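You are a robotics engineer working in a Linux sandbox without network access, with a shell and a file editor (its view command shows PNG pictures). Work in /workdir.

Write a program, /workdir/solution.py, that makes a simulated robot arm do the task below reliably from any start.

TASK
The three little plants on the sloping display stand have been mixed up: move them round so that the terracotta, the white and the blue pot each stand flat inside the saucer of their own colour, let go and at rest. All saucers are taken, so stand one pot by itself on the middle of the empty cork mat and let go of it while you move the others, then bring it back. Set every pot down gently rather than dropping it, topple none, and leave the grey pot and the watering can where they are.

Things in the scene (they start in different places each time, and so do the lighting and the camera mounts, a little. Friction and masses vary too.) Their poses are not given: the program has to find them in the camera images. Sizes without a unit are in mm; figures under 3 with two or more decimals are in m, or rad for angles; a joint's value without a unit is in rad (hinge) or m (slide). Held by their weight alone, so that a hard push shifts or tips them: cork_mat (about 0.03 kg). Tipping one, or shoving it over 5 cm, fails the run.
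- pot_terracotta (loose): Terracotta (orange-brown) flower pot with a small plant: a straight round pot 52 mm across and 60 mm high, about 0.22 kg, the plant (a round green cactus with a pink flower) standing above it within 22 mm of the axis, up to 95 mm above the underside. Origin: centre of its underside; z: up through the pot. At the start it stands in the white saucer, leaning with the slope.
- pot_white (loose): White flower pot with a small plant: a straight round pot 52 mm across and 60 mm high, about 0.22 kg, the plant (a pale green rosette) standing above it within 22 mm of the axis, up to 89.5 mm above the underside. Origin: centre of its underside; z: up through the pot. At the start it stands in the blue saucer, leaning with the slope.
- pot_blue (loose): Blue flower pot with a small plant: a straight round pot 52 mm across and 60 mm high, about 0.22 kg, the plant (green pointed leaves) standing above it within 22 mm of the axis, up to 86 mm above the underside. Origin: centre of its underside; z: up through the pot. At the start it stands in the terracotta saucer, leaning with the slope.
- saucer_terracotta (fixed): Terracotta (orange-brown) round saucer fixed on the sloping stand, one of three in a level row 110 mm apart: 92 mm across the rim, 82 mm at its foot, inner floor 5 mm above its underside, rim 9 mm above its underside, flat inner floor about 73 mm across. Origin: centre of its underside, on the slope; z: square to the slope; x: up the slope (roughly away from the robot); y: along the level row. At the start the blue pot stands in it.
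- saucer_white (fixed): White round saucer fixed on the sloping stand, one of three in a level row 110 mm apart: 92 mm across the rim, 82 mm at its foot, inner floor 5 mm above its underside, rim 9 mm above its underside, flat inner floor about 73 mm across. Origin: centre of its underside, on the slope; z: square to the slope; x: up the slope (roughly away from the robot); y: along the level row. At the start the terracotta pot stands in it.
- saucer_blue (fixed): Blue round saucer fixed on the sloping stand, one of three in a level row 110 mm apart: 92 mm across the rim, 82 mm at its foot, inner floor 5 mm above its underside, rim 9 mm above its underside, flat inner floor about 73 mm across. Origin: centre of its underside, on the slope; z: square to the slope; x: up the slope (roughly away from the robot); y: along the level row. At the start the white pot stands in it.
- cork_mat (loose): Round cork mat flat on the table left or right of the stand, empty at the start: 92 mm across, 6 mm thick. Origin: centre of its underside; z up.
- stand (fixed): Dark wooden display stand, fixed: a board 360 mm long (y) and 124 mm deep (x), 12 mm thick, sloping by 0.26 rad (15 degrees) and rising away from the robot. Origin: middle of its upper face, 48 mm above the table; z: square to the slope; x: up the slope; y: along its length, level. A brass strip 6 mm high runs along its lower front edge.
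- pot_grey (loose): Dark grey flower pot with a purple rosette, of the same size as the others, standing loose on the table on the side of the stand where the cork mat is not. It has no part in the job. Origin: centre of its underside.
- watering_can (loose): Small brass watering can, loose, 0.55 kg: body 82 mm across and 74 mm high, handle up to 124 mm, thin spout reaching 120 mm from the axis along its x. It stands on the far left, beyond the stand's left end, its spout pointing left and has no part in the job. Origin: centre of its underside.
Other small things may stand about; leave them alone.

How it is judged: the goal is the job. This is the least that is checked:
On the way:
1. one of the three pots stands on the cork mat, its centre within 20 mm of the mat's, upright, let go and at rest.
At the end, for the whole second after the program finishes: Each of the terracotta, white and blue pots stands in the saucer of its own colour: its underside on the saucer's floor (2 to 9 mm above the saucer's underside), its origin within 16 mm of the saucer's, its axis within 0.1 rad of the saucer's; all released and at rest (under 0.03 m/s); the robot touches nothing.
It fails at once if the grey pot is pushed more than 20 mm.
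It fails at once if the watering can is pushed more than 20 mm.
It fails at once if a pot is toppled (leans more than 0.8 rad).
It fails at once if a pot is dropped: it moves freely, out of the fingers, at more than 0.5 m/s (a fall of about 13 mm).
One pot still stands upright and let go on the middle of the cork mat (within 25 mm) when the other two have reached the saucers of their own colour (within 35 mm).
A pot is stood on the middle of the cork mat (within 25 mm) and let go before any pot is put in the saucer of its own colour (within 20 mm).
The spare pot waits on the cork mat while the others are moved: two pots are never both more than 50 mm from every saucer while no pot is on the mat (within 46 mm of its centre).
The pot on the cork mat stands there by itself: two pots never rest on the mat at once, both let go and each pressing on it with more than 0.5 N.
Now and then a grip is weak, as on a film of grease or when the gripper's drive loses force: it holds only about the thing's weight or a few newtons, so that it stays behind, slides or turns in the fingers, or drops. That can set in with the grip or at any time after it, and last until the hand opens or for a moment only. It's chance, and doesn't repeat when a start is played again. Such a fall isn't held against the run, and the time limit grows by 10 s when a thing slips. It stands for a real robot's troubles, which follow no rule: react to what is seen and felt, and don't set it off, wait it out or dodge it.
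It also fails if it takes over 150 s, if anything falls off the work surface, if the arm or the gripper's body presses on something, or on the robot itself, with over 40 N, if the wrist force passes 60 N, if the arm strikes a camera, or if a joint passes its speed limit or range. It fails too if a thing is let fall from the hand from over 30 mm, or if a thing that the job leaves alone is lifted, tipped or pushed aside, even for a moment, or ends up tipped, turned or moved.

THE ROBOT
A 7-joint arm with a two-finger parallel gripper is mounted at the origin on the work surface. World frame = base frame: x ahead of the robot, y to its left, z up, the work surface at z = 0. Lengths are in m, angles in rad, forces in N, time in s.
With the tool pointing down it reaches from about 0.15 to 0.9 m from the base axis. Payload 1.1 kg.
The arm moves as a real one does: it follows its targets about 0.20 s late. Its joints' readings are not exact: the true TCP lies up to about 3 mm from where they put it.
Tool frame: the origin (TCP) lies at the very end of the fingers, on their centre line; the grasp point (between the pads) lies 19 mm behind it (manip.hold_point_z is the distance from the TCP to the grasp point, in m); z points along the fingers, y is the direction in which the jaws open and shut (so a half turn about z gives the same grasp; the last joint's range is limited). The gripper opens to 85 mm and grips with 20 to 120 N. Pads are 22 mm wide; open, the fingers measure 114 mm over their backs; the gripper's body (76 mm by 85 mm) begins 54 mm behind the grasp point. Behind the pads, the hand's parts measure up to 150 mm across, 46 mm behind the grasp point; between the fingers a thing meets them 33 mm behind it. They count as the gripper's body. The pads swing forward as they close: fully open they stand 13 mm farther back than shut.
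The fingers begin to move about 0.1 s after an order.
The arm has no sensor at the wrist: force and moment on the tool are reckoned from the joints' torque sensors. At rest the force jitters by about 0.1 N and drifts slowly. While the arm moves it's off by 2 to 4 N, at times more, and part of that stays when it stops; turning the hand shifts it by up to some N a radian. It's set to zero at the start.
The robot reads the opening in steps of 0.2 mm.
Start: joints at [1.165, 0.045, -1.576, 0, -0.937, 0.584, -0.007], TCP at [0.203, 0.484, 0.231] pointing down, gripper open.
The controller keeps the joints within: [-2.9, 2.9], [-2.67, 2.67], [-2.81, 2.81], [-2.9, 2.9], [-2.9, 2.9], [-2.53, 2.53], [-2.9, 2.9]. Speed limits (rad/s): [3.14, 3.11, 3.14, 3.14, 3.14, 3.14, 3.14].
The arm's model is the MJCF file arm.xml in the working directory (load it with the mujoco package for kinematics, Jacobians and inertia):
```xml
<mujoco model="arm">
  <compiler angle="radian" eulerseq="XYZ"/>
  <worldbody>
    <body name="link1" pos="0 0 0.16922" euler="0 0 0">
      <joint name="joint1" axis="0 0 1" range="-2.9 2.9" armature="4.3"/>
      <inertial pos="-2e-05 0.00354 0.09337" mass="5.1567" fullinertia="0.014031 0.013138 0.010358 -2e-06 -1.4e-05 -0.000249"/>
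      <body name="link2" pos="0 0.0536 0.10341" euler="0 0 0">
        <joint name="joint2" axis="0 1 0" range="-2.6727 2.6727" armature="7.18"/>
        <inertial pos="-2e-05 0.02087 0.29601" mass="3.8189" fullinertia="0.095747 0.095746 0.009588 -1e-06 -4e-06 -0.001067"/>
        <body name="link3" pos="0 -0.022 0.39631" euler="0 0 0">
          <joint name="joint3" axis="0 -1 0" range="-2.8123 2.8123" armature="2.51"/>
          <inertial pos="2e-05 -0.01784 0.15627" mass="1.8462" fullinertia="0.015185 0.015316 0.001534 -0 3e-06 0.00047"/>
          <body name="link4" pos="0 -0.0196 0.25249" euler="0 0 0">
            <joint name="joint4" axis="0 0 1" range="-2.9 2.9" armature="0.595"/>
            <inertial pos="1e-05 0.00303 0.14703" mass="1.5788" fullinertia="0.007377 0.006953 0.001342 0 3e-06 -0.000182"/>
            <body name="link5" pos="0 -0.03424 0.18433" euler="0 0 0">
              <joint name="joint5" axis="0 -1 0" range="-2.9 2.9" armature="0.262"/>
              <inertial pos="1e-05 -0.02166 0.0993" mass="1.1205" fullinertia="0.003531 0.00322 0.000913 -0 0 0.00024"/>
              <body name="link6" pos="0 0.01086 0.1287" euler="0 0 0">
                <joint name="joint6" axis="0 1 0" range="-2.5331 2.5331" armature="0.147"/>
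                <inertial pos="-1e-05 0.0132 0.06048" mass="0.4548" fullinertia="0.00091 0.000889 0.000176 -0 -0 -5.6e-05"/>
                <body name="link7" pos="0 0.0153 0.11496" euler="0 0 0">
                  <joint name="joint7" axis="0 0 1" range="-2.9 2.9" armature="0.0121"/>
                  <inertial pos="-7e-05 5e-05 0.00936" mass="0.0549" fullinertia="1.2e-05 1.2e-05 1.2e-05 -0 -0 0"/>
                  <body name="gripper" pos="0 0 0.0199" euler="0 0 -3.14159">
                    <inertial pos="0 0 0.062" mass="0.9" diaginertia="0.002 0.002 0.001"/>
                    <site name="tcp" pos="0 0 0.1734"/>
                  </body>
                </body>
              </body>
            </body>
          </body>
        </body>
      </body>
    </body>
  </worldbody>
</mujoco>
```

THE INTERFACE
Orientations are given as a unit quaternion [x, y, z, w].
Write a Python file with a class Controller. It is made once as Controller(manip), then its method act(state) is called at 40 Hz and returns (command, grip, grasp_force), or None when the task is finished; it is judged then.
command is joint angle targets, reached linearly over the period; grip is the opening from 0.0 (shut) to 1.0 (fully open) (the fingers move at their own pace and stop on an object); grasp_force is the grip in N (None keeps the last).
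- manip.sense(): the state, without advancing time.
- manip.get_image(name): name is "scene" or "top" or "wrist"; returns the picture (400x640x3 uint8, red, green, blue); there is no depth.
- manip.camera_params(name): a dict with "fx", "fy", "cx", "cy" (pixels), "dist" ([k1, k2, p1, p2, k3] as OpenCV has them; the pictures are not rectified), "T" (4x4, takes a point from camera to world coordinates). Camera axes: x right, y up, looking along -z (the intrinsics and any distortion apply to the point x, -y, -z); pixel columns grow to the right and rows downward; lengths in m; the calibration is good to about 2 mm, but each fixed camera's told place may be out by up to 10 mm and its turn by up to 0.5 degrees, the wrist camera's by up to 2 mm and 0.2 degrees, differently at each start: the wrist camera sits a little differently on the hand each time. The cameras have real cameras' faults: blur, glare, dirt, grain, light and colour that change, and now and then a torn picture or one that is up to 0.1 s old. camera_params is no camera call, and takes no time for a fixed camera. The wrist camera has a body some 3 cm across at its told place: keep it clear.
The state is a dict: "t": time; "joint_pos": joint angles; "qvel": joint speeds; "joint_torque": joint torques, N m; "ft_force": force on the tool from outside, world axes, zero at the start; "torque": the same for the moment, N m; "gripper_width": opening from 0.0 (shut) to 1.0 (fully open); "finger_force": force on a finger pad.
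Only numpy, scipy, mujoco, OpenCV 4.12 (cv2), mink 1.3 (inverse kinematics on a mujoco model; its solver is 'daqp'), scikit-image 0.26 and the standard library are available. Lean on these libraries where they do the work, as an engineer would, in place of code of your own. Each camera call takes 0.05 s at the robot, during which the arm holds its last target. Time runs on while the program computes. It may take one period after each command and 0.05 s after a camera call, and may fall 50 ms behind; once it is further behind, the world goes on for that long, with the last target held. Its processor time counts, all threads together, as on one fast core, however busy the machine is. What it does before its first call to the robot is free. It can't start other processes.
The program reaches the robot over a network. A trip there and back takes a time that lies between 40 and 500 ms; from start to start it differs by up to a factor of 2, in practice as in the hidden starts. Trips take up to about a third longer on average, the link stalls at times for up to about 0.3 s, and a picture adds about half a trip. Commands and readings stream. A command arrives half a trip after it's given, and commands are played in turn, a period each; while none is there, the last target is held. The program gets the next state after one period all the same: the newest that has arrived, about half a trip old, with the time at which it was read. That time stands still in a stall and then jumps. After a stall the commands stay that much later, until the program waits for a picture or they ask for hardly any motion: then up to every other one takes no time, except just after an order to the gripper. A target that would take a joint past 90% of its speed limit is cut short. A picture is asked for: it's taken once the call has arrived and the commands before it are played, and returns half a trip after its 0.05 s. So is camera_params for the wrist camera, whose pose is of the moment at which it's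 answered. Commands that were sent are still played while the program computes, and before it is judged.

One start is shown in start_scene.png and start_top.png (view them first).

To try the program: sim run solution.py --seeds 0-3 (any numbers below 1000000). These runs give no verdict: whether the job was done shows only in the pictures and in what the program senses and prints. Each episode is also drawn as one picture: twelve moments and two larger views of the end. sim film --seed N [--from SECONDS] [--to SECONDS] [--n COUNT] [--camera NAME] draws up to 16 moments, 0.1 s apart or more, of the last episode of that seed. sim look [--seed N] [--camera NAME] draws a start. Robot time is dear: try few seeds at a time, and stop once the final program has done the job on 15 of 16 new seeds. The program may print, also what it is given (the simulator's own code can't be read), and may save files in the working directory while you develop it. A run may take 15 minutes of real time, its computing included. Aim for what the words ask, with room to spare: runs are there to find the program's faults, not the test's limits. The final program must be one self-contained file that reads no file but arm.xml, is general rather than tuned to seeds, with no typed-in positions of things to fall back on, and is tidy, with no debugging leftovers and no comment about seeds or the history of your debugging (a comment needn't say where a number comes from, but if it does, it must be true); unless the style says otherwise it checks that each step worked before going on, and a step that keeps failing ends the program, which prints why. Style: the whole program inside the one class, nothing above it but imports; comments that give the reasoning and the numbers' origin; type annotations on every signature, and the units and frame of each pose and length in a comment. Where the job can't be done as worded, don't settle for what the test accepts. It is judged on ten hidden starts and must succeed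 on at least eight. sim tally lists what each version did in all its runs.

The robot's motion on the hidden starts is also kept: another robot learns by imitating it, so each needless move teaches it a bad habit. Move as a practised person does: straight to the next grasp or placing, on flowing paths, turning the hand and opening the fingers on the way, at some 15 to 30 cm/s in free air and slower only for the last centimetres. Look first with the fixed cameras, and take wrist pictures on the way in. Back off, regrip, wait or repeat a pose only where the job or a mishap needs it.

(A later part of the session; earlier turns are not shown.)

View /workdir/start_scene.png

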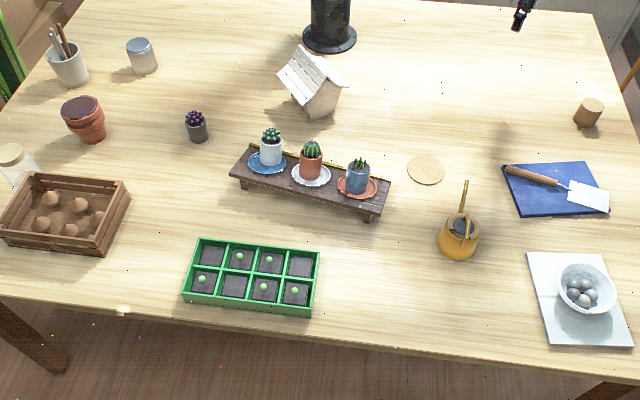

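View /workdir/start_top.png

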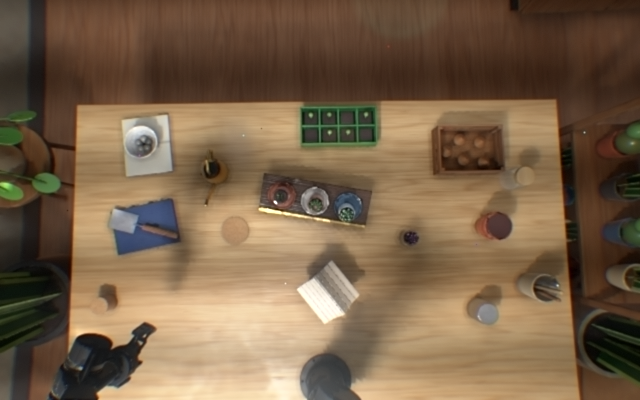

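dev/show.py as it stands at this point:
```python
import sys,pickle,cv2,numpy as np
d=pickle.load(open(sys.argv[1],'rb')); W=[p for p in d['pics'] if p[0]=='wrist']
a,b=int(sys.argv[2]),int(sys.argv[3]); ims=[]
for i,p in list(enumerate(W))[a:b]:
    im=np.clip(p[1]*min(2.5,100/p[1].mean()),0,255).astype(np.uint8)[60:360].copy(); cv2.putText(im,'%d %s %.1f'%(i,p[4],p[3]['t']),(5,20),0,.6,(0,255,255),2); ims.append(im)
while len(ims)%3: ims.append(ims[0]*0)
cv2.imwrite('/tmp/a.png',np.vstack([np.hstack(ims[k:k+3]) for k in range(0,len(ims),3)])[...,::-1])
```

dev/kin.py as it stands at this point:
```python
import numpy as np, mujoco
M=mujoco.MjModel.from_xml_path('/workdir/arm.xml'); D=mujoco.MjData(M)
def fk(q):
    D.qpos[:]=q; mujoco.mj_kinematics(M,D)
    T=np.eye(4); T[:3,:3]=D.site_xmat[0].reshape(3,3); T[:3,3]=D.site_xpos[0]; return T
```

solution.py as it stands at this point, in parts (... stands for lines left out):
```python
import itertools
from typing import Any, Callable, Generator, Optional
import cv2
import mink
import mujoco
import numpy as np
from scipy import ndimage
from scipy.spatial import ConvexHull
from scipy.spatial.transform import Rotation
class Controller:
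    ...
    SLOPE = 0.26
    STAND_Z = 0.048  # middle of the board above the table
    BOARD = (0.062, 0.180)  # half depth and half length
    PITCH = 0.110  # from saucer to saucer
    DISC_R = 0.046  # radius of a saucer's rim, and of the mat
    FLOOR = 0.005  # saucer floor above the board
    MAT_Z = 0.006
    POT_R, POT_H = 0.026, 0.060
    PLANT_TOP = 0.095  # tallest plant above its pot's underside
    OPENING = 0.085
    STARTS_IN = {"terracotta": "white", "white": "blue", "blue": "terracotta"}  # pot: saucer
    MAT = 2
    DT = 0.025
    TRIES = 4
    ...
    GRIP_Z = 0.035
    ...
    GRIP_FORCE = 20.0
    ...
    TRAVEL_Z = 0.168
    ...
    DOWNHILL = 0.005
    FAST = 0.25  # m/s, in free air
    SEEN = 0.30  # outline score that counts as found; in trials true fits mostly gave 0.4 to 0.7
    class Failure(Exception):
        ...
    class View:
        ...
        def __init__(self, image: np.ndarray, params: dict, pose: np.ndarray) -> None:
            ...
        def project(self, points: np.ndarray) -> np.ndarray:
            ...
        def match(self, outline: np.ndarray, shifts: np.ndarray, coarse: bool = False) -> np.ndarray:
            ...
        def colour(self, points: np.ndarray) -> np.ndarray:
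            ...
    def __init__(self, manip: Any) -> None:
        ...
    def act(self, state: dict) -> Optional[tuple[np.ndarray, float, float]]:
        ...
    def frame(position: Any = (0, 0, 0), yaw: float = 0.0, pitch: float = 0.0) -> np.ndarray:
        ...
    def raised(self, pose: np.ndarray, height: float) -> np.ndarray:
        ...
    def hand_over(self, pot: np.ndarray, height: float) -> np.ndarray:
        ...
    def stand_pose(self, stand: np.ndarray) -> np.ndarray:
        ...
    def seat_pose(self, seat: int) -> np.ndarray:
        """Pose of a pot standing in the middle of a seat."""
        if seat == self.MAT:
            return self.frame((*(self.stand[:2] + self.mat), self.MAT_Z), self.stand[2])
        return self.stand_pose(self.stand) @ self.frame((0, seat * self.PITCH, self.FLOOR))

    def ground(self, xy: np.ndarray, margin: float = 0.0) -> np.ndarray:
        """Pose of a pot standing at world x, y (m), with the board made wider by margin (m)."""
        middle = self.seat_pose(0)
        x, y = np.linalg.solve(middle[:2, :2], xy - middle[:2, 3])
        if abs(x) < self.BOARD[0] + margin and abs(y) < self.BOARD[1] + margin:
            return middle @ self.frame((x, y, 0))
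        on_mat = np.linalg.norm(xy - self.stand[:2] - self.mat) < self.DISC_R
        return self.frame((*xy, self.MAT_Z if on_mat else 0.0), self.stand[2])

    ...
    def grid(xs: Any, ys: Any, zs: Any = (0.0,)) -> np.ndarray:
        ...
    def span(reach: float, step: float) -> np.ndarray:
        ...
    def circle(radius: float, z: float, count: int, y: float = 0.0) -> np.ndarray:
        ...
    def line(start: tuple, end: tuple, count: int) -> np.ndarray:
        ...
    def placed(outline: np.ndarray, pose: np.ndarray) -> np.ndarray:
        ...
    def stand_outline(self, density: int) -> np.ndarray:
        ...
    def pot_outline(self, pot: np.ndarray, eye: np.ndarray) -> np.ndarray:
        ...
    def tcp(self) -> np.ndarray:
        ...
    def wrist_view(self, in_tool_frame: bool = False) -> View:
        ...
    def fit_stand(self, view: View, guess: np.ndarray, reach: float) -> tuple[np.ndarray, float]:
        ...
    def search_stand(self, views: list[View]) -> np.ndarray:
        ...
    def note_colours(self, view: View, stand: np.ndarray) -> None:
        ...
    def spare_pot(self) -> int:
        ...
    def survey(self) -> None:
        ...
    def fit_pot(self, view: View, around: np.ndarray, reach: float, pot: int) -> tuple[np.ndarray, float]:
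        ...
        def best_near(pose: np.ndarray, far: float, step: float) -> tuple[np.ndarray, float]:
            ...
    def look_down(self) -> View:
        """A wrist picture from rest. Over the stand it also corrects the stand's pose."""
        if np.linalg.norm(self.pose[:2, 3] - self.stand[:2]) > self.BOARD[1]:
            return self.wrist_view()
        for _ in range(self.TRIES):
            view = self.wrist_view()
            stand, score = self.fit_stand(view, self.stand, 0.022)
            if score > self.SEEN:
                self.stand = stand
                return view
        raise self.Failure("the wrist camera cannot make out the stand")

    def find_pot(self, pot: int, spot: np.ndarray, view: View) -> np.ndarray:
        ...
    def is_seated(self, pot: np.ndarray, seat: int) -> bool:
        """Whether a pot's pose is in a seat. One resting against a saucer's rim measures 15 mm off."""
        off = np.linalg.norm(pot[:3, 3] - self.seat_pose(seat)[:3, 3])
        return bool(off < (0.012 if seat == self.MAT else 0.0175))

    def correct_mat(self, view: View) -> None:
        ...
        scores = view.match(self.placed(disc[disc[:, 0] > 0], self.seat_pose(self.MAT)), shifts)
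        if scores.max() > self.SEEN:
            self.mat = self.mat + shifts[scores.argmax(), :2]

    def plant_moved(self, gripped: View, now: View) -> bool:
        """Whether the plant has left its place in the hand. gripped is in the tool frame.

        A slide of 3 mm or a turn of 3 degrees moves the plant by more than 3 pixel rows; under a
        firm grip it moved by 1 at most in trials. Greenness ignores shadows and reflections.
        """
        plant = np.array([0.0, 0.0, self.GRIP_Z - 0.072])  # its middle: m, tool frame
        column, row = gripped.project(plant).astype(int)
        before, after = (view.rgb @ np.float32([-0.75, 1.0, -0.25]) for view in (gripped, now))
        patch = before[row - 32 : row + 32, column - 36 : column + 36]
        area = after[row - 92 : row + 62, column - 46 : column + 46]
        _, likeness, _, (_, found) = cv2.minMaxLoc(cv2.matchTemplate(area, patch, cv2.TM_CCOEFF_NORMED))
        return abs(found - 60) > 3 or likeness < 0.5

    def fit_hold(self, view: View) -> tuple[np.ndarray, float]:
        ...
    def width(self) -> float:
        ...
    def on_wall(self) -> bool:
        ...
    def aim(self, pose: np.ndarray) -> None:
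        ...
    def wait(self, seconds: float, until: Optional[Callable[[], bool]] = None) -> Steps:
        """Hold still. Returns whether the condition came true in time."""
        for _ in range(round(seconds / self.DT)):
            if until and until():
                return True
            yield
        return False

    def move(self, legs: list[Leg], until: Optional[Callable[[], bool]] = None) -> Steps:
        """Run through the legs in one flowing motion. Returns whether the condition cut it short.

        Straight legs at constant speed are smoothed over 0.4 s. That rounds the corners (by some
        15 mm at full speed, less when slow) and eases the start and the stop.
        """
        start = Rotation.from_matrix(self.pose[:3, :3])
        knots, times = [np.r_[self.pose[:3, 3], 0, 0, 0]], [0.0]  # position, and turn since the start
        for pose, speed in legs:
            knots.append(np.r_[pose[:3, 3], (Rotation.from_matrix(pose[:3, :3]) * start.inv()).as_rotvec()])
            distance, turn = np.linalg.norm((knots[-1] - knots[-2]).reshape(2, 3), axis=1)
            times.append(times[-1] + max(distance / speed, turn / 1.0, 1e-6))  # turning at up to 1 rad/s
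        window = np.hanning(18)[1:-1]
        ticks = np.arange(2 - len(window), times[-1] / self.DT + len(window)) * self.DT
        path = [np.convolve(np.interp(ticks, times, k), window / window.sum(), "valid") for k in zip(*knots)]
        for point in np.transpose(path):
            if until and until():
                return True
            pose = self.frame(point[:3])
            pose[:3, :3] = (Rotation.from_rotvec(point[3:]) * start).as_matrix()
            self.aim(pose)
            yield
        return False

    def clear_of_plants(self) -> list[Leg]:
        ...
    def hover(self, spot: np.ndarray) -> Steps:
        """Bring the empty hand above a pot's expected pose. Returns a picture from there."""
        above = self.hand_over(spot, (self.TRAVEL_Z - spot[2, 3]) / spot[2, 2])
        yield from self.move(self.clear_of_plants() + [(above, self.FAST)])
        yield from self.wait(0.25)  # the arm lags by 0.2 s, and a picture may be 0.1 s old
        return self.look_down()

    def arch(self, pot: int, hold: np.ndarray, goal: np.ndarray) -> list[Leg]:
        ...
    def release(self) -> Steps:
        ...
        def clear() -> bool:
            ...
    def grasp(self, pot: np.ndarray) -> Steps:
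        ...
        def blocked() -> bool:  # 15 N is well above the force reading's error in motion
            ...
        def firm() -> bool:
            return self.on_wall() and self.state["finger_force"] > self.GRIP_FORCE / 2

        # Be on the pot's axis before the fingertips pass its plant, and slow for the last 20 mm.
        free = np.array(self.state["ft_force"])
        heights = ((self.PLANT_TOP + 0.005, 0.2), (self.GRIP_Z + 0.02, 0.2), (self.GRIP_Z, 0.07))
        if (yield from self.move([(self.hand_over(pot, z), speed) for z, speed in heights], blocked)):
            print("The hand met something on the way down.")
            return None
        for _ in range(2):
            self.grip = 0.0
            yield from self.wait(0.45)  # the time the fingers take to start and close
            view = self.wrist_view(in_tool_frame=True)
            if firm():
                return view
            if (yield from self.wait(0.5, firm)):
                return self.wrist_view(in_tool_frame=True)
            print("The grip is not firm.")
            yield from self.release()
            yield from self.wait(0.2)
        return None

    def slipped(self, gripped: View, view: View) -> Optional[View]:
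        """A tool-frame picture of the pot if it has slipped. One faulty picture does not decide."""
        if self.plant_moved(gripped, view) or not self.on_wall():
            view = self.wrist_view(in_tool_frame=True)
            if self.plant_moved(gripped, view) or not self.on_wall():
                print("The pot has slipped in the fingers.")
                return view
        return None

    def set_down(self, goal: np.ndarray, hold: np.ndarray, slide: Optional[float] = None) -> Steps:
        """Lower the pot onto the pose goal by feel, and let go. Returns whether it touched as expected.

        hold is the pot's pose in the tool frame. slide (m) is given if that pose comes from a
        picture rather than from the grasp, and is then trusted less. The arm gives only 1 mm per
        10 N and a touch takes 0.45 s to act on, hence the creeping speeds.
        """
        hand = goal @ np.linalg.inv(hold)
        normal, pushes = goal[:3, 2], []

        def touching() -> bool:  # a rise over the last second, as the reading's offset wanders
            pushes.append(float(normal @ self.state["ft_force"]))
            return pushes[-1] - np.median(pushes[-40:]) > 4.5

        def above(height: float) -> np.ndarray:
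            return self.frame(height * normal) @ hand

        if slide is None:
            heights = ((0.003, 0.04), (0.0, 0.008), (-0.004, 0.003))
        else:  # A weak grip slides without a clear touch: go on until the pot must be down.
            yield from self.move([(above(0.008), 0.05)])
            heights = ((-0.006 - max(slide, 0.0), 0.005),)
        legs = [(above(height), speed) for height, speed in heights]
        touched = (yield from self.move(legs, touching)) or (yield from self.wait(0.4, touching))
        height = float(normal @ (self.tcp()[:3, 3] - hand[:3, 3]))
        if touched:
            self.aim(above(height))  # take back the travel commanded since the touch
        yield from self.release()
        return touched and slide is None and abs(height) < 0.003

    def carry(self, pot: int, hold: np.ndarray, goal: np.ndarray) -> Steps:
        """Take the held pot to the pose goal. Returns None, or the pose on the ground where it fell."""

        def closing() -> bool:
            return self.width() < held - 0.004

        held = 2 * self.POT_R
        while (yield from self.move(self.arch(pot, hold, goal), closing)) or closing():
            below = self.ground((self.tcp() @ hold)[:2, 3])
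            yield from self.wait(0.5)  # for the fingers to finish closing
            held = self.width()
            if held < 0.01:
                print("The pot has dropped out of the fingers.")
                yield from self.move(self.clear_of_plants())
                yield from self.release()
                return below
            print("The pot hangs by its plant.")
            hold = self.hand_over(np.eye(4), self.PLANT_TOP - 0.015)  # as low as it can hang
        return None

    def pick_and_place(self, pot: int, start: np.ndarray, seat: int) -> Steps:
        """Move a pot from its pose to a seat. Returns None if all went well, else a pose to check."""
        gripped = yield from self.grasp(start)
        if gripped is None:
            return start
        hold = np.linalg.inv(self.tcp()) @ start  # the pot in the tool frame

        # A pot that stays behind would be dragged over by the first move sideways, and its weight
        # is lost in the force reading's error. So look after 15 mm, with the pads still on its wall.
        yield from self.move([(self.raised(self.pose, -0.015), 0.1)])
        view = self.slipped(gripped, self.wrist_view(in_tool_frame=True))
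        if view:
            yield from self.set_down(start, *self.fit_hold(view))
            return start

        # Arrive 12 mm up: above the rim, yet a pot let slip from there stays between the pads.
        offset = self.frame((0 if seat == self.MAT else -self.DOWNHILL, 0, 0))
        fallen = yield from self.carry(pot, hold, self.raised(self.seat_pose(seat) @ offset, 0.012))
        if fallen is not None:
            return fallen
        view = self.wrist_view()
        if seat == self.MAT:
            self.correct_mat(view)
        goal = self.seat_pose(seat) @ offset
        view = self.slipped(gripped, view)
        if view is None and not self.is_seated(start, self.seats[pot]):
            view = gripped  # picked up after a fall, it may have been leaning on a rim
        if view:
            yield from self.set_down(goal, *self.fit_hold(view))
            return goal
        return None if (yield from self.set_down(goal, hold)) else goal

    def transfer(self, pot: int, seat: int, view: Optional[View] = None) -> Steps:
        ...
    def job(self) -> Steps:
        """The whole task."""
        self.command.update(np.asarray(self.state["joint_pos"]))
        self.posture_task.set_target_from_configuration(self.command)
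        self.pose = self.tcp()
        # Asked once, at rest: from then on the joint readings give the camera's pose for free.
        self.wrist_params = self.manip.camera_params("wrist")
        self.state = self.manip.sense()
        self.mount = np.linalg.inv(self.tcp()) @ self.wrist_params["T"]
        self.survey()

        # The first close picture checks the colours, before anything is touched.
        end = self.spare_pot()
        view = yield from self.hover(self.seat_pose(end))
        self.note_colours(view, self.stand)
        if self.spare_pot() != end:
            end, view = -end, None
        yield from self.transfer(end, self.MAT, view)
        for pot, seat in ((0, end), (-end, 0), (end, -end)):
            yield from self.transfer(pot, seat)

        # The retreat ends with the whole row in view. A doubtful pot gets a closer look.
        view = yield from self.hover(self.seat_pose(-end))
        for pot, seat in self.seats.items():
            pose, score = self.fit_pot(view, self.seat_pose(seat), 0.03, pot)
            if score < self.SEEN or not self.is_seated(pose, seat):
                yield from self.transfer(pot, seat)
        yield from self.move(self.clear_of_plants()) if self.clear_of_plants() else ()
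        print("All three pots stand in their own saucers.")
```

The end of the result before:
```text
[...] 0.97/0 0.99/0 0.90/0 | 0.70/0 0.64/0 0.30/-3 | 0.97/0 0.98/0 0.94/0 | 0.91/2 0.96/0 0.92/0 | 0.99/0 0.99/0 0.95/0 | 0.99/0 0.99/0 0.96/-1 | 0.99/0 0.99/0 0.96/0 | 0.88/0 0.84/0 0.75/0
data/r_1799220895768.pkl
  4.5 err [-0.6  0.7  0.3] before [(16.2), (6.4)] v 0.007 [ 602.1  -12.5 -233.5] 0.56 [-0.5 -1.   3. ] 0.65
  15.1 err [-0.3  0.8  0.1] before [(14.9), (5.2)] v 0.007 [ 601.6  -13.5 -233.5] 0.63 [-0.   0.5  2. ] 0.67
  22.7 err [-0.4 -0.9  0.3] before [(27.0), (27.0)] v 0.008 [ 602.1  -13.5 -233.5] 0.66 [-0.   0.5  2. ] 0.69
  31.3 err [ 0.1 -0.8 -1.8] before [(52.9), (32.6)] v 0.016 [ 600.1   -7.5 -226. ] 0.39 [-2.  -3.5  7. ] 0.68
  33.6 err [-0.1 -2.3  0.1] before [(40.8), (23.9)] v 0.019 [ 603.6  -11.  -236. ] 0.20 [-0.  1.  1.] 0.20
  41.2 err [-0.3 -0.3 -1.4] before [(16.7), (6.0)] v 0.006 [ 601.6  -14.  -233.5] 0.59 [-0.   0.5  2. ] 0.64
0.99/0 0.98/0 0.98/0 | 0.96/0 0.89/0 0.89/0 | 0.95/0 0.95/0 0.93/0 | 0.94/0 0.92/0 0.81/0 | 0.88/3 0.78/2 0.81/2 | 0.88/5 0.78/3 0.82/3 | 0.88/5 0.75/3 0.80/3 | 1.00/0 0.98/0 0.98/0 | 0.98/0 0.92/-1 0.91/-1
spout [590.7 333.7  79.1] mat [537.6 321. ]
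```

```bash
cd /workdir; python - <<'E'
s=open('solution.py').read()
def rep(a,b):
    global s
    assert s.count(a)==1,a
    s=s.replace(a,b)
rep('''        if seat == self.MAT:
            return self.frame((*(self.stand[:2] + self.mat), self.MAT_Z), self.stand[2])
''','''        if seat == self.MAT:  # not turned with the stand: that could swing a finger at the can's spout
            return self.frame((*(self.stand[:2] + self.mat), self.MAT_Z))
''')
rep("self.MAT_Z if on_mat else 0.0), self.stand[2])","self.MAT_Z if on_mat else 0.0))")
rep('''        """Whether a pot's pose is in a seat. One resting against a saucer's rim measures 15 mm off."""''',
'''        """Whether a pot's pose is in a seat. Against a saucer's rim it measured 15 to 17 mm off."""''')
rep("else 0.0175))","else 0.019))")
rep('''        A slide of 3 mm or a turn of 3 degrees moves the plant by more than 3 pixel rows; under a
        firm grip it moved by 1 at most in trials. Greenness ignores shadows and reflections.
''','''        Sliding out, or swinging to hang plumb, moves the plant up the picture: 3 pixel rows are
        about 2.5 mm or 3 degrees. Greenness is compared, as it changes little with the light.
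''')
rep("return abs(found - 60) > 3 or likeness < 0.5","return not -3 <= found - 60 <= 6 or likeness < 0.5")
rep('''    def move(self, legs''','''    def settle(self) -> Steps:
        """Wait until the readings show the arm at its target, so that a picture's pose is known.

        A fixed delay would not do: after a stall in the link the arm is further behind.
        """

        def arrived() -> bool:
            return np.linalg.norm(self.tcp()[:3, 3] - self.pose[:3, 3]) < 0.004

        yield from self.wait(2.0, arrived)

    def move(self, legs''')
rep('''        start = Rotation.from_matrix(self.pose[:3, :3])
''','''        if not legs:
            return False
        start = Rotation.from_matrix(self.pose[:3, :3])
''')
rep("        yield from self.wait(0.25)  # the arm lags by 0.2 s, and a picture may be 0.1 s old\n","        yield from self.settle()\n")
rep('''            yield from self.wait(0.45)  # the time the fingers take to start and close
            view = self.wrist_view(in_tool_frame=True)
            if firm():
                return view
            if (yield from self.wait(0.5, firm)):
''','''            if (yield from self.wait(1.6, firm)):  # 0.4 s to close, and a slow link's delay
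''')
rep('''            yield from self.release()
            yield from self.wait(0.2)
''','''            yield from self.release()
''')
rep('''        view = self.wrist_view()
        if seat == self.MAT:
            self.correct_mat(view)
''','''        if seat == self.MAT:  # so far only the fixed cameras have measured it
            yield from self.settle()
        view = self.wrist_view()
        if seat == self.MAT:
            self.correct_mat(view)
''')
rep("yield from self.move(self.clear_of_plants()) if self.clear_of_plants() else ()","yield from self.move(self.clear_of_plants())")
open('solution.py','w').write(s)
E
cat > dev/inj.py <<'E'
    # fault injection, for testing only: (transfer number, phase, first tick, ticks, opening)
    def inject(self,r):
        if self.tag!=getattr(self,'ptag',None):
            self.ptag=self.tag; self.k=0
            if self.tag in('lift','carry','set'): self.cnt=getattr(self,'cnt',{}); self.cnt[self.tag]=self.cnt.get(self.tag,0)+1
        self.k+=1
        for n,tag,k0,dk,g in self.FAULTS:
            if tag==self.tag and self.cnt[tag]==n and k0<=self.k<k0+dk:
                if self.k==k0: self.say('INJECT',tag,n)
                return r[0],g,r[2]
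        return r
E
(cat solution.py dev/wrap.py dev/inj.py; echo "    FAULTS=[(1,'lift',1,24,.625),(2,'carry',12,10,.66),(4,'carry',14,2,.62),(6,'set',1,3,.62)]") > dev/faultA.py
(cat solution.py dev/wrap.py dev/inj.py; echo "    FAULTS=[(1,'carry',62,14,.7),(3,'carry',8,3,.62),(5,'carry',20,5,.63)]") > dev/faultB.py
sim run dev/faultA.py --seeds 4; sim run dev/faultB.py --seeds 3
```

```text
seed 4: ran (47.6 s, 1.12 s of it while the program computed)
  peaks (forces smoothed over 0.04 s; joint_speed as a share of its limit): {'wrist_N': 16.98, 'joint_speed': 0.29}
  printed:
      0.1 stand [ 0.618  0.002 -0.21 ] 0.51
      0.1 stand [ 0.615 -0.    -0.205] 0.45
      4.6 stand [ 0.628  0.001 -0.201] 0.61
      4.6 pot 1 seat 1 [-2.   6.5 -0. ] 0.60
      6.7 INJECT lift 1
    The pot has slipped in the fingers.
      8.0 hold [-3. -1. 49.] tilt -0.00 slide 14.0 w 53.2 f 0.2
     11.1 set False h 1.4 peak 17 3.1s
     12.6 pot 1 seat 1 [-2.4  7.1 -0. ] 0.62
     19.3 mat [-0.13  -0.303] [-1.  1.]
     21.2 set True h -0.2 peak 10 1.9s
     24.3 pot 0 seat 0 [0.1 3.  0. ] 0.44
     27.6 INJECT carry 2
    The pot has slipped in the fingers.
     29.0 hold [-16.9   0.   71.9] tilt 0.30 slide 39.0 w 0.0 f 0.0
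     42.2 set False h -45.0 peak -0 13.2s
     44.1 pot 0 seat 0 [ 18.2 119.7   0. ] 0.27
     44.4 pot 0 seat 0 [ 17.9 119.4   0. ] 0.27
     45.0 pot 0 seat 0 [ 18.2 119.3   0. ] 0.27
     45.5 pot 0 seat 0 [ 18.2 119.3   0. ] 0.27
     46.0 pot 0 seat 0 [ 17.7 119.8   0. ] 0.27
    Giving up: a pot is not standing anywhere near where it was left
    data/r_1799221101590.pkl
seed 4 drawn, picture: /workdir/pics/film_12_4.png
1 run
seed 3: ran (14.88 s, 0.73 s of it while the program computed)
  peaks (forces smoothed over 0.04 s; joint_speed as a share of its limit): {'wrist_N': 15.14, 'joint_speed': 0.17}
  printed:
      0.1 stand [ 0.559 -0.022  0.043] 0.48
      0.1 stand [ 0.562 -0.016  0.045] 0.47
      3.9 stand [ 0.559 -0.015  0.049] 0.53
      3.9 pot 1 seat 1 [-3.5 -5.   0. ] 0.44
      8.2 INJECT carry 1
    The pot has dropped out of the fingers.
     11.9 pot 1 seat 1 [ -75.3 -333.8  -34.6] 0.10
     12.2 pot 1 seat 1 [ -71.6 -412.   -29.4] 0.20
     12.6 pot 1 seat 1 [ -71.6 -411.5  -29.4] 0.20
     13.0 pot 1 seat 1 [ -72.2 -413.   -29.3] 0.19
     13.4 pot 1 seat 1 [ -72.2 -414.5  -29.2] 0.19
    Giving up: a pot is not standing anywhere near where it was left
    data/r_1799221142721.pkl
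seed 3 drawn, picture: /workdir/pics/film_13_3.png
1 run
```

```bash
cd /workdir; python dev/show.py data/r_1799221101590.pkl 8 17; sim film --seed 3 --from 8.1 --to 10.0 --n 16; sim film --seed 4 --from 27.6 --to 29.2 --n 16; python - <<'E'
import pickle,sys; sys.path.insert(0,'dev'); from kin import *
np.set_printoptions(precision=1,suppress=True)
d=pickle.load(open('data/r_1799221101590.pkl','rb'))
for st,q,g,tag in d['log']:
    if 27.5<st['t']<29.2: print(tag,'%.2f'%st['t'],fk(st['joint_pos'])[:3,3]*1e3,'%.1f %.1f'%(st['gripper_width']*85,st['finger_force']),st['ft_force'])
E
```

View /tmp/a.png

```text
picture: /workdir/pics/part_0_3.png
picture: /workdir/pics/part_1_4.png
carry 27.51 [613.3   5.9  99.4] 50.7 21.3 [ 2.5  5.1 -1.8]
carry 27.53 [613.4   6.   99.6] 50.7 21.3 [ 2.6  5.1 -1.4]
carry 27.55 [613.5   6.   99.7] 50.7 21.3 [ 2.3  4.9 -1.3]
carry 27.55 [613.5   6.   99.7] 50.7 21.3 [ 2.3  4.9 -1.3]
carry 27.57 [613.7   6.1  99.9] 50.7 21.3 [ 2.5  4.7 -1.4]
carry 27.59 [613.8   6.2 100.1] 50.7 21.3 [ 2.1  5.1 -1.8]
carry 27.62 [613.9   6.3 100.2] 50.7 21.3 [ 2.1  5.1 -2.3]
carry 27.64 [614.    6.5 100.4] 50.7 21.3 [ 1.9  4.9 -1.8]
carry 27.71 [614.2   7.3 101. ] 50.7 21.3 [ 2.9  3.3 -2.6]
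carry 27.73 [614.2   8.  101.3] 50.7 21.3 [ 2.3  2.9 -3.5]
carry 27.76 [614.3   9.  101.8] 50.7 21.3 [ 1.7  2.9 -4.2]
carry 27.78 [614.5  10.5 102.4] 50.7 21.3 [ 0.6  3.7 -3. ]
carry 27.81 [614.7  12.4 103.2] 50.7 21.3 [ 1.5  2.7 -3.2]
carry 27.83 [615.   14.9 104.1] 50.7 21.3 [ 2.4  3.8 -2.6]
carry 27.83 [615.   14.9 104.1] 50.7 21.3 [ 2.4  3.8 -2.6]
carry 27.83 [615.   14.9 104.1] 50.7 21.3 [ 2.4  3.8 -2.6]
carry 27.85 [615.3  16.8 104.9] 50.7 21.3 [ 1.7  2.7 -2.6]
carry 27.88 [616.   19.9 106.2] 51.3 5.7 [ 0.8  2.9 -3.7]
carry 27.90 [616.9  23.4 107.9] 54.3 0.0 [-0.7  4.3 -0.9]
carry 27.94 [619.1  30.1 111.2] 56.0 0.0 [ 0.1  2.8 -0. ]
carry 27.97 [620.2  34.  113.1] 56.0 0.0 [ 0.2  3.2 -0.8]
carry 27.99 [621.3  37.8 114.6] 56.0 0.0 [0.9 3.2 0. ]
carry 28.05 [623.3  47.  116.8] 56.0 0.0 [ 1.4  3.5 -1.3]
carry 28.07 [624.   51.2 117.2] 56.0 0.0 [ 0.3  3.9 -2. ]
carry 28.10 [624.7  55.6 117.3] 56.0 0.0 [ 0.7  3.3 -0.3]
carry 28.13 [625.6  61.8 117.1] 56.0 0.0 [ 1.7  3.8 -0.7]
carry 28.16 [626.2  66.6 116.8] 56.0 0.0 [ 1.2  4.4 -1. ]
set 28.18 [626.7  71.4 116.2] 54.8 0.0 [ 2.9  2.6 -0.8]
set 29.07 [631.6 112.6  97.7] 0.0 0.0 [ 1.1  5.4 -0.2]
set 29.09 [631.6 112.6  97.7] 0.0 0.0 [ 1.1  5.5 -0.1]
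set 29.12 [631.6 112.7  97.7] 0.0 0.0 [ 1.1  5.8 -0.1]
set 29.15 [631.7 112.7  97.7] 0.0 0.0 [ 1.1  5.7 -0.2]
set 29.18 [631.7 112.7  97.6] 0.0 0.0 [ 1.   5.5 -0. ]
```

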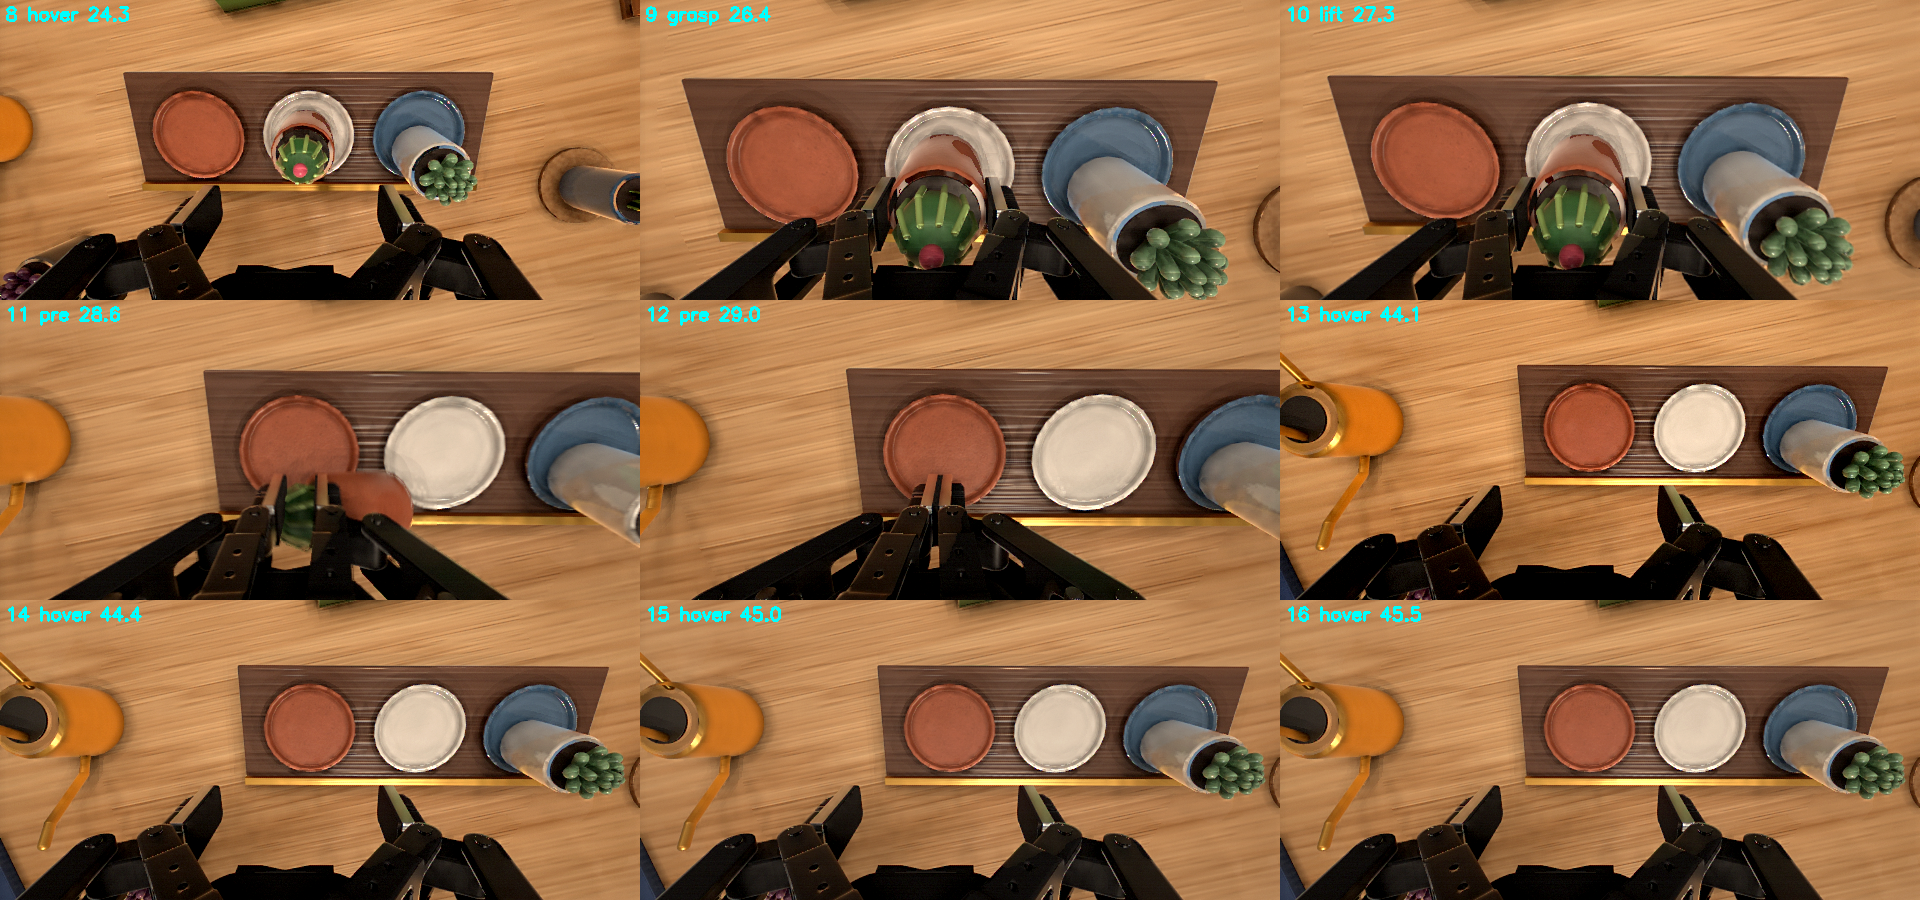

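View /workdir/pics/part_0_3.png

View /workdir/pics/part_1_4.png

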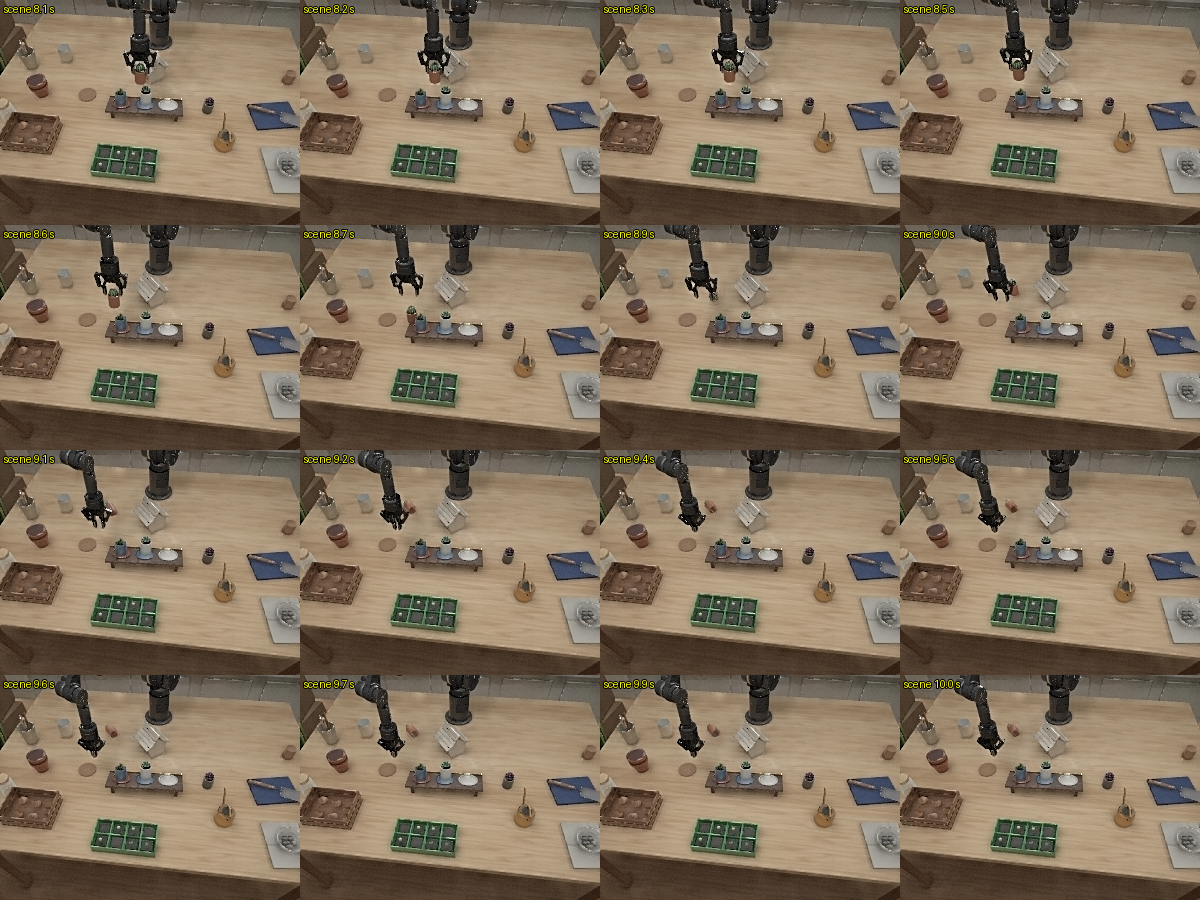

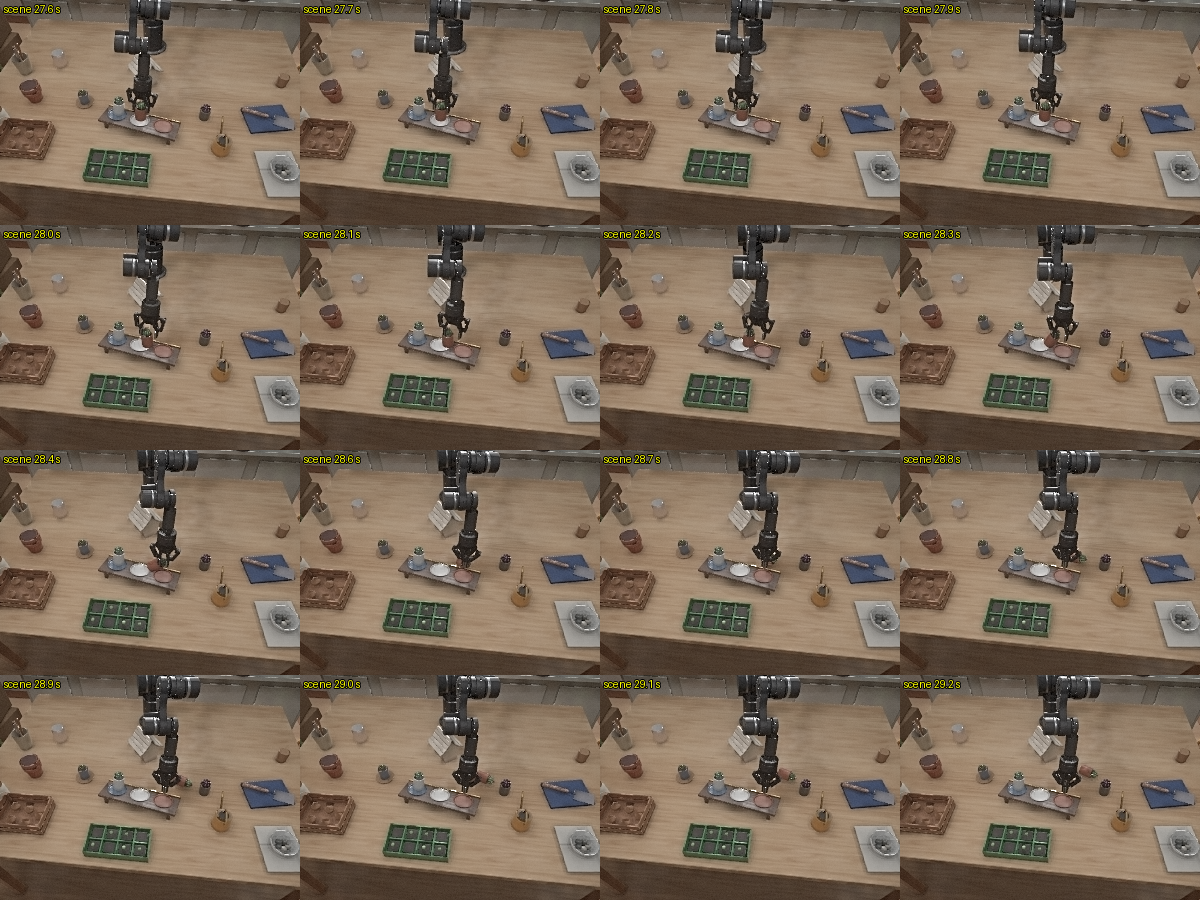

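```bash
cd /workdir; python - <<'E'
s=open('solution.py').read()
def rep(a,b):
    global s
    assert s.count(a)==1,a
    s=s.replace(a,b)
a=s.index("    def slipped(");b=s.index("    def set_down(")
s=s[:a]+'''    def slipped(self, gripped: View, view: View) -> bool:
        """Whether the pot has slipped since it was gripped. One faulty picture does not decide."""
        if not self.on_wall():
            return True
        return self.plant_moved(gripped, view) and self.plant_moved(gripped, self.wrist_view())

    def dropped(self) -> Steps:
        """Whether the hand is empty. If it is, it is drawn clear of the pot and then opened."""
        if not self.on_wall():
            yield from self.wait(0.5)  # for the fingers to finish closing
        if self.width() > 0.01:
            return False
        print("The pot has dropped out of the fingers.")
        yield from self.move(self.clear_of_plants())
        yield from self.release()
        return True

    def rescue(self, goal: np.ndarray) -> Steps:
        """Measure how the pot now sits in the hand, if it still does, and set it down on the pose goal."""
        print("The pot has shifted in the fingers.")
        if not (yield from self.dropped()):
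            yield from self.set_down(goal, *self.fit_hold(self.wrist_view(in_tool_frame=True)))

'''+s[b:]
rep('''            yield from self.wait(0.5)  # for the fingers to finish closing
            held = self.width()
            if held < 0.01:
                print("The pot has dropped out of the fingers.")
                yield from self.move(self.clear_of_plants())
                yield from self.release()
                return below
            print("The pot hangs by its plant.")
''','''            if (yield from self.dropped()):
                return below
            print("The pot hangs by its plant.")
            held = self.width()
''')
rep("while (yield from self.move(self.arch(pot, hold, goal), closing)) or closing():","while (yield from self.move(self.arch(pot, hold, goal), closing)):")
rep('''        view = self.slipped(gripped, self.wrist_view(in_tool_frame=True))
        if view:
            yield from self.set_down(start, *self.fit_hold(view))
            return start
''','''        if self.slipped(gripped, self.wrist_view()):
            yield from self.rescue(start)
            return start
''')
rep('''        view = self.slipped(gripped, view)
        if view is None and not self.is_seated(start, self.seats[pot]):
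            view = gripped  # picked up after a fall, it may have been leaning on a rim
        if view:
            yield from self.set_down(goal, *self.fit_hold(view))
            return goal
''','''        # A pot picked up after a fall may have been leaning on a rim, and so sit askew too.
        if self.slipped(gripped, view) or not self.is_seated(start, self.seats[pot]):
            yield from self.rescue(goal)
            return goal
''')
open('solution.py','w').write(s)
E
cat solution.py dev/wrap.py > dev/logged.py;  sim run dev/logged.py --seeds 100-107 | grep -v -e stand\ \\[ -e printed -e drawn
```

```text
seed 100: ran (38.39 s, 0.5 s of it while the program computed)
  peaks (forces smoothed over 0.04 s; joint_speed as a share of its limit): {'wrist_N': 14.02, 'joint_speed': 0.17}
      4.0 pot 1 seat 1 [-16.2  -1.   -0. ] 0.58
      8.5 mat [-0.106  0.303] [-1. -4.]
     10.3 set True h -0.1 peak 11 1.8s
     12.9 pot 0 seat 0 [ 0.1  1.1 -0. ] 0.48
     18.4 set True h -0.0 peak 13 1.7s
     20.5 pot -1 seat -1 [ 1.9 -0.3 -0. ] 0.47
     25.9 set True h -0.1 peak 12 1.7s
     28.5 pot 1 seat 2 [2. 1. 0.] 0.49
     35.7 set True h 0.0 peak 13 1.6s
     36.9 pot -1 seat 0 [-4.5  3.  -0. ] 0.41
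     36.9 pot 0 seat 1 [-15.2   3.6  -0. ] 0.53
     36.9 pot 1 seat -1 [-15.7   1.1   0. ] 0.44
    All three pots stand in their own saucers.
    data/r_1799221267301.pkl
seed 101: ran (43.06 s, 0.48 s of it while the program computed)
  peaks (forces smoothed over 0.04 s; joint_speed as a share of its limit): {'wrist_N': 14.49, 'joint_speed': 0.17}
      4.5 pot 1 seat 1 [-15.7  -1.9  -0. ] 0.58
     11.3 mat [-0.1   -0.306] [-3. -4.]
     13.1 set True h 0.1 peak 10 1.8s
     16.0 pot 0 seat 0 [-16.2   1.6   0. ] 0.51
     22.2 set True h -0.2 peak 14 1.9s
     24.6 pot -1 seat -1 [-16.1  -1.9  -0. ] 0.46
     30.8 set True h -0.1 peak 13 1.8s
     33.6 pot 1 seat 2 [ 2.5 -0.5  0. ] 0.56
     40.1 set True h 0.2 peak 12 1.7s
     41.5 pot -1 seat 0 [-6.  2.  0.] 0.38
     41.5 pot 0 seat 1 [-15.2   3.1   0. ] 0.47
     41.5 pot 1 seat -1 [-15.7  -0.4   0. ] 0.53
    All three pots stand in their own saucers.
    data/r_1799221283587.pkl
seed 102: ran (45.0 s, 0.47 s of it while the program computed)
  peaks (forces smoothed over 0.04 s; joint_speed as a share of its limit): {'wrist_N': 22.37, 'joint_speed': 0.21}
      5.1 pot -1 seat -1 [-16.1  -1.4   0. ] 0.42
     10.5 mat [-0.067 -0.312] [-3.  1.]
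     12.6 set True h -0.4 peak 13 2.1s
     15.6 pot 0 seat 0 [-11.4   5.5   0. ] 0.40
     21.9 set True h 0.3 peak 23 1.9s
     24.3 pot 1 seat 1 [-16.    3.5   0. ] 0.53
     30.6 set True h 0.1 peak 15 1.7s
     33.5 pot -1 seat 2 [-1. -1.  0.] 0.42
     41.9 set True h 0.6 peak 16 1.7s
     43.5 pot -1 seat 1 [-16.1   2.1  -0. ] 0.42
     43.5 pot 0 seat -1 [-14.6  -0.4  -0. ] 0.41
     43.5 pot 1 seat 0 [-3.5  0.5 -0. ] 0.37
    All three pots stand in their own saucers.
    data/r_1799221290048.pkl
seed 103: ran (39.23 s, 0.51 s of it while the program computed)
  peaks (forces smoothed over 0.04 s; joint_speed as a share of its limit): {'wrist_N': 15.26, 'joint_speed': 0.18}
      3.9 pot 1 seat 1 [-16.3  -0.8   0. ] 0.64
      9.9 mat [-0.118 -0.282] [-9. -4.]
     11.6 set True h -0.1 peak 9 1.7s
     14.3 pot 0 seat 0 [-3.1 -4.1 -0. ] 0.58
     20.1 set True h -0.1 peak 12 1.6s
     22.3 pot -1 seat -1 [ 4.2  1.8 -0. ] 0.42
     27.9 set True h -0.2 peak 11 1.7s
     30.4 pot 1 seat 2 [ 2.5 -0.5  0. ] 0.58
     36.4 set True h 0.3 peak 12 1.5s
     37.7 pot -1 seat 0 [-5.5 -0.5 -0. ] 0.42
     37.7 pot 0 seat 1 [-15.3   1.2   0. ] 0.48
     37.7 pot 1 seat -1 [-15.8  -1.3  -0. ] 0.59
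    All three pots stand in their own saucers.
    data/r_1799221274165.pkl
seed 104: ran (44.16 s, 0.41 s of it while the program computed)
  peaks (forces smoothed over 0.04 s; joint_speed as a share of its limit): {'wrist_N': 21.31, 'joint_speed': 0.18}
      5.1 pot -1 seat -1 [ 2.5  0.5 -0. ] 0.41
     11.6 mat [-0.148  0.291] [-4.  4.]
     13.5 set True h -0.1 peak 13 2.0s
     16.6 pot 0 seat 0 [-15.4  -2.6  -0. ] 0.51
     23.0 set True h 0.3 peak 20 1.8s
     25.5 pot 1 seat 1 [-4.   1.3 -0. ] 0.51
     31.6 set True h 0.3 peak 15 1.7s
     34.4 pot -1 seat 2 [-1.   2.5  0. ] 0.46
     41.1 set True h 2.7 peak 22 1.5s
     42.6 pot -1 seat 1 [-7.5  2.5 -0. ] 0.40
     42.6 pot 0 seat -1 [-15.4  -2.1  -0. ] 0.44
     42.6 pot 1 seat 0 [-16.4  -0.6   0. ] 0.50
    All three pots stand in their own saucers.
    data/r_1799221358654.pkl
seed 105: ran (44.96 s, 0.6 s of it while the program computed)
  peaks (forces smoothed over 0.04 s; joint_speed as a share of its limit): {'wrist_N': 19.92, 'joint_speed': 0.19}
      4.6 pot -1 seat -1 [-16.2  -2.2   0. ] 0.53
     10.8 mat [-0.118  0.27 ] [-1.  3.]
    The pot has shifted in the fingers.
     11.4 hold [-5.2  1.  33.8] tilt 0.09 slide -1.0 w 50.6 f 24.1
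     13.9 set False h 5.5 peak 20 2.5s
     15.5 pot -1 seat -1 [-121.6  385.1  -16.1] 0.55
     17.6 pot 0 seat 0 [-16.2   0.3  -0. ] 0.50
     23.2 set True h 0.4 peak 13 1.8s
     25.4 pot 1 seat 1 [-16.    4.2   0. ] 0.47
    The pot has shifted in the fingers.
     29.9 hold [-4.8  1.  35.9] tilt 0.06 slide 1.0 w 50.6 f 22.1
     32.5 set False h 2.0 peak 19 2.6s
     33.8 pot 1 seat 1 [  -2.3 -110.1   -0. ] 0.38
     36.0 pot -1 seat 2 [4. 2. 0.] 0.54
     42.1 set True h -0.7 peak 12 1.8s
     43.5 pot -1 seat 1 [-15.7   0.8  -0. ] 0.51
     43.5 pot 0 seat -1 [-15.7  -4.7   0. ] 0.48
     43.5 pot 1 seat 0 [-3.  -1.5  0. ] 0.40
    All three pots stand in their own saucers.
    data/r_1799221384354.pkl
seed 106: ran (53.3 s, 0.49 s of it while the program computed)
  peaks (forces smoothed over 0.04 s; joint_speed as a share of its limit): {'wrist_N': 14.68, 'joint_speed': 0.17}
      4.2 pot 1 seat 1 [-4.  -4.5  0. ] 0.47
      8.8 mat [-0.118  0.333] [-1.  0.]
     10.8 set True h -0.6 peak 12 2.0s
     13.7 pot 0 seat 0 [-0.4  2.   0. ] 0.51
     19.3 set True h -0.3 peak 13 1.7s
     21.6 pot -1 seat -1 [-16.3  -5.2   0. ] 0.50
     27.0 set True h -0.1 peak 12 1.6s
     29.8 pot 1 seat 2 [1.5 1.5 0. ] 0.50
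    The pot has shifted in the fingers.
     33.2 hold [-2. -1. 50.] tilt -0.00 slide 15.0 w 50.2 f 21.1
     34.4 set False h 6.2 peak 16 1.2s
     35.8 pot 1 seat 2 [0. 4. 0.] 0.51
    The pot has shifted in the fingers.
     39.3 hold [ 0. -1. 49.] tilt -0.00 slide 14.0 w 50.9 f 4.7
     41.4 set False h 8.2 peak 9 2.1s
     43.0 pot 1 seat 2 [0.5 4.5 0. ] 0.49
     50.5 set True h 0.6 peak 14 1.5s
     51.8 pot -1 seat 0 [-14.7   1.2   0. ] 0.37
     51.8 pot 0 seat 1 [-6.5  3.  -0. ] 0.54
     51.8 pot 1 seat -1 [-14.7  -0.8  -0. ] 0.51
    All three pots stand in their own saucers.
    data/r_1799221421550.pkl
seed 107: ran (45.83 s, 0.49 s of it while the program computed)
  peaks (forces smoothed over 0.04 s; joint_speed as a share of its limit): {'wrist_N': 15.48, 'joint_speed': 0.19}
      5.5 pot -1 seat -1 [-16.5  -2.    0. ] 0.51
     10.8 mat [-0.136 -0.306] [ 0. -2.]
     12.9 set True h -0.5 peak 13 2.1s
     15.9 pot 0 seat 0 [-16.1   3.2   0. ] 0.49
     22.4 set True h 0.5 peak 13 1.9s
     24.9 pot 1 seat 1 [-16.1  -2.4  -0. ] 0.51
     31.3 set True h 0.4 peak 16 1.8s
     34.5 pot -1 seat 2 [-0.5 -1.   0. ] 0.45
     42.8 set True h 0.4 peak 14 1.7s
     44.3 pot -1 seat 1 [-5.  2. -0.] 0.38
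     44.3 pot 0 seat -1 [-15.5  -2.5   0. ] 0.47
     44.3 pot 1 seat 0 [-16.  -1.   0.] 0.42
    All three pots stand in their own saucers.
    data/r_1799221383660.pkl
8 run
```

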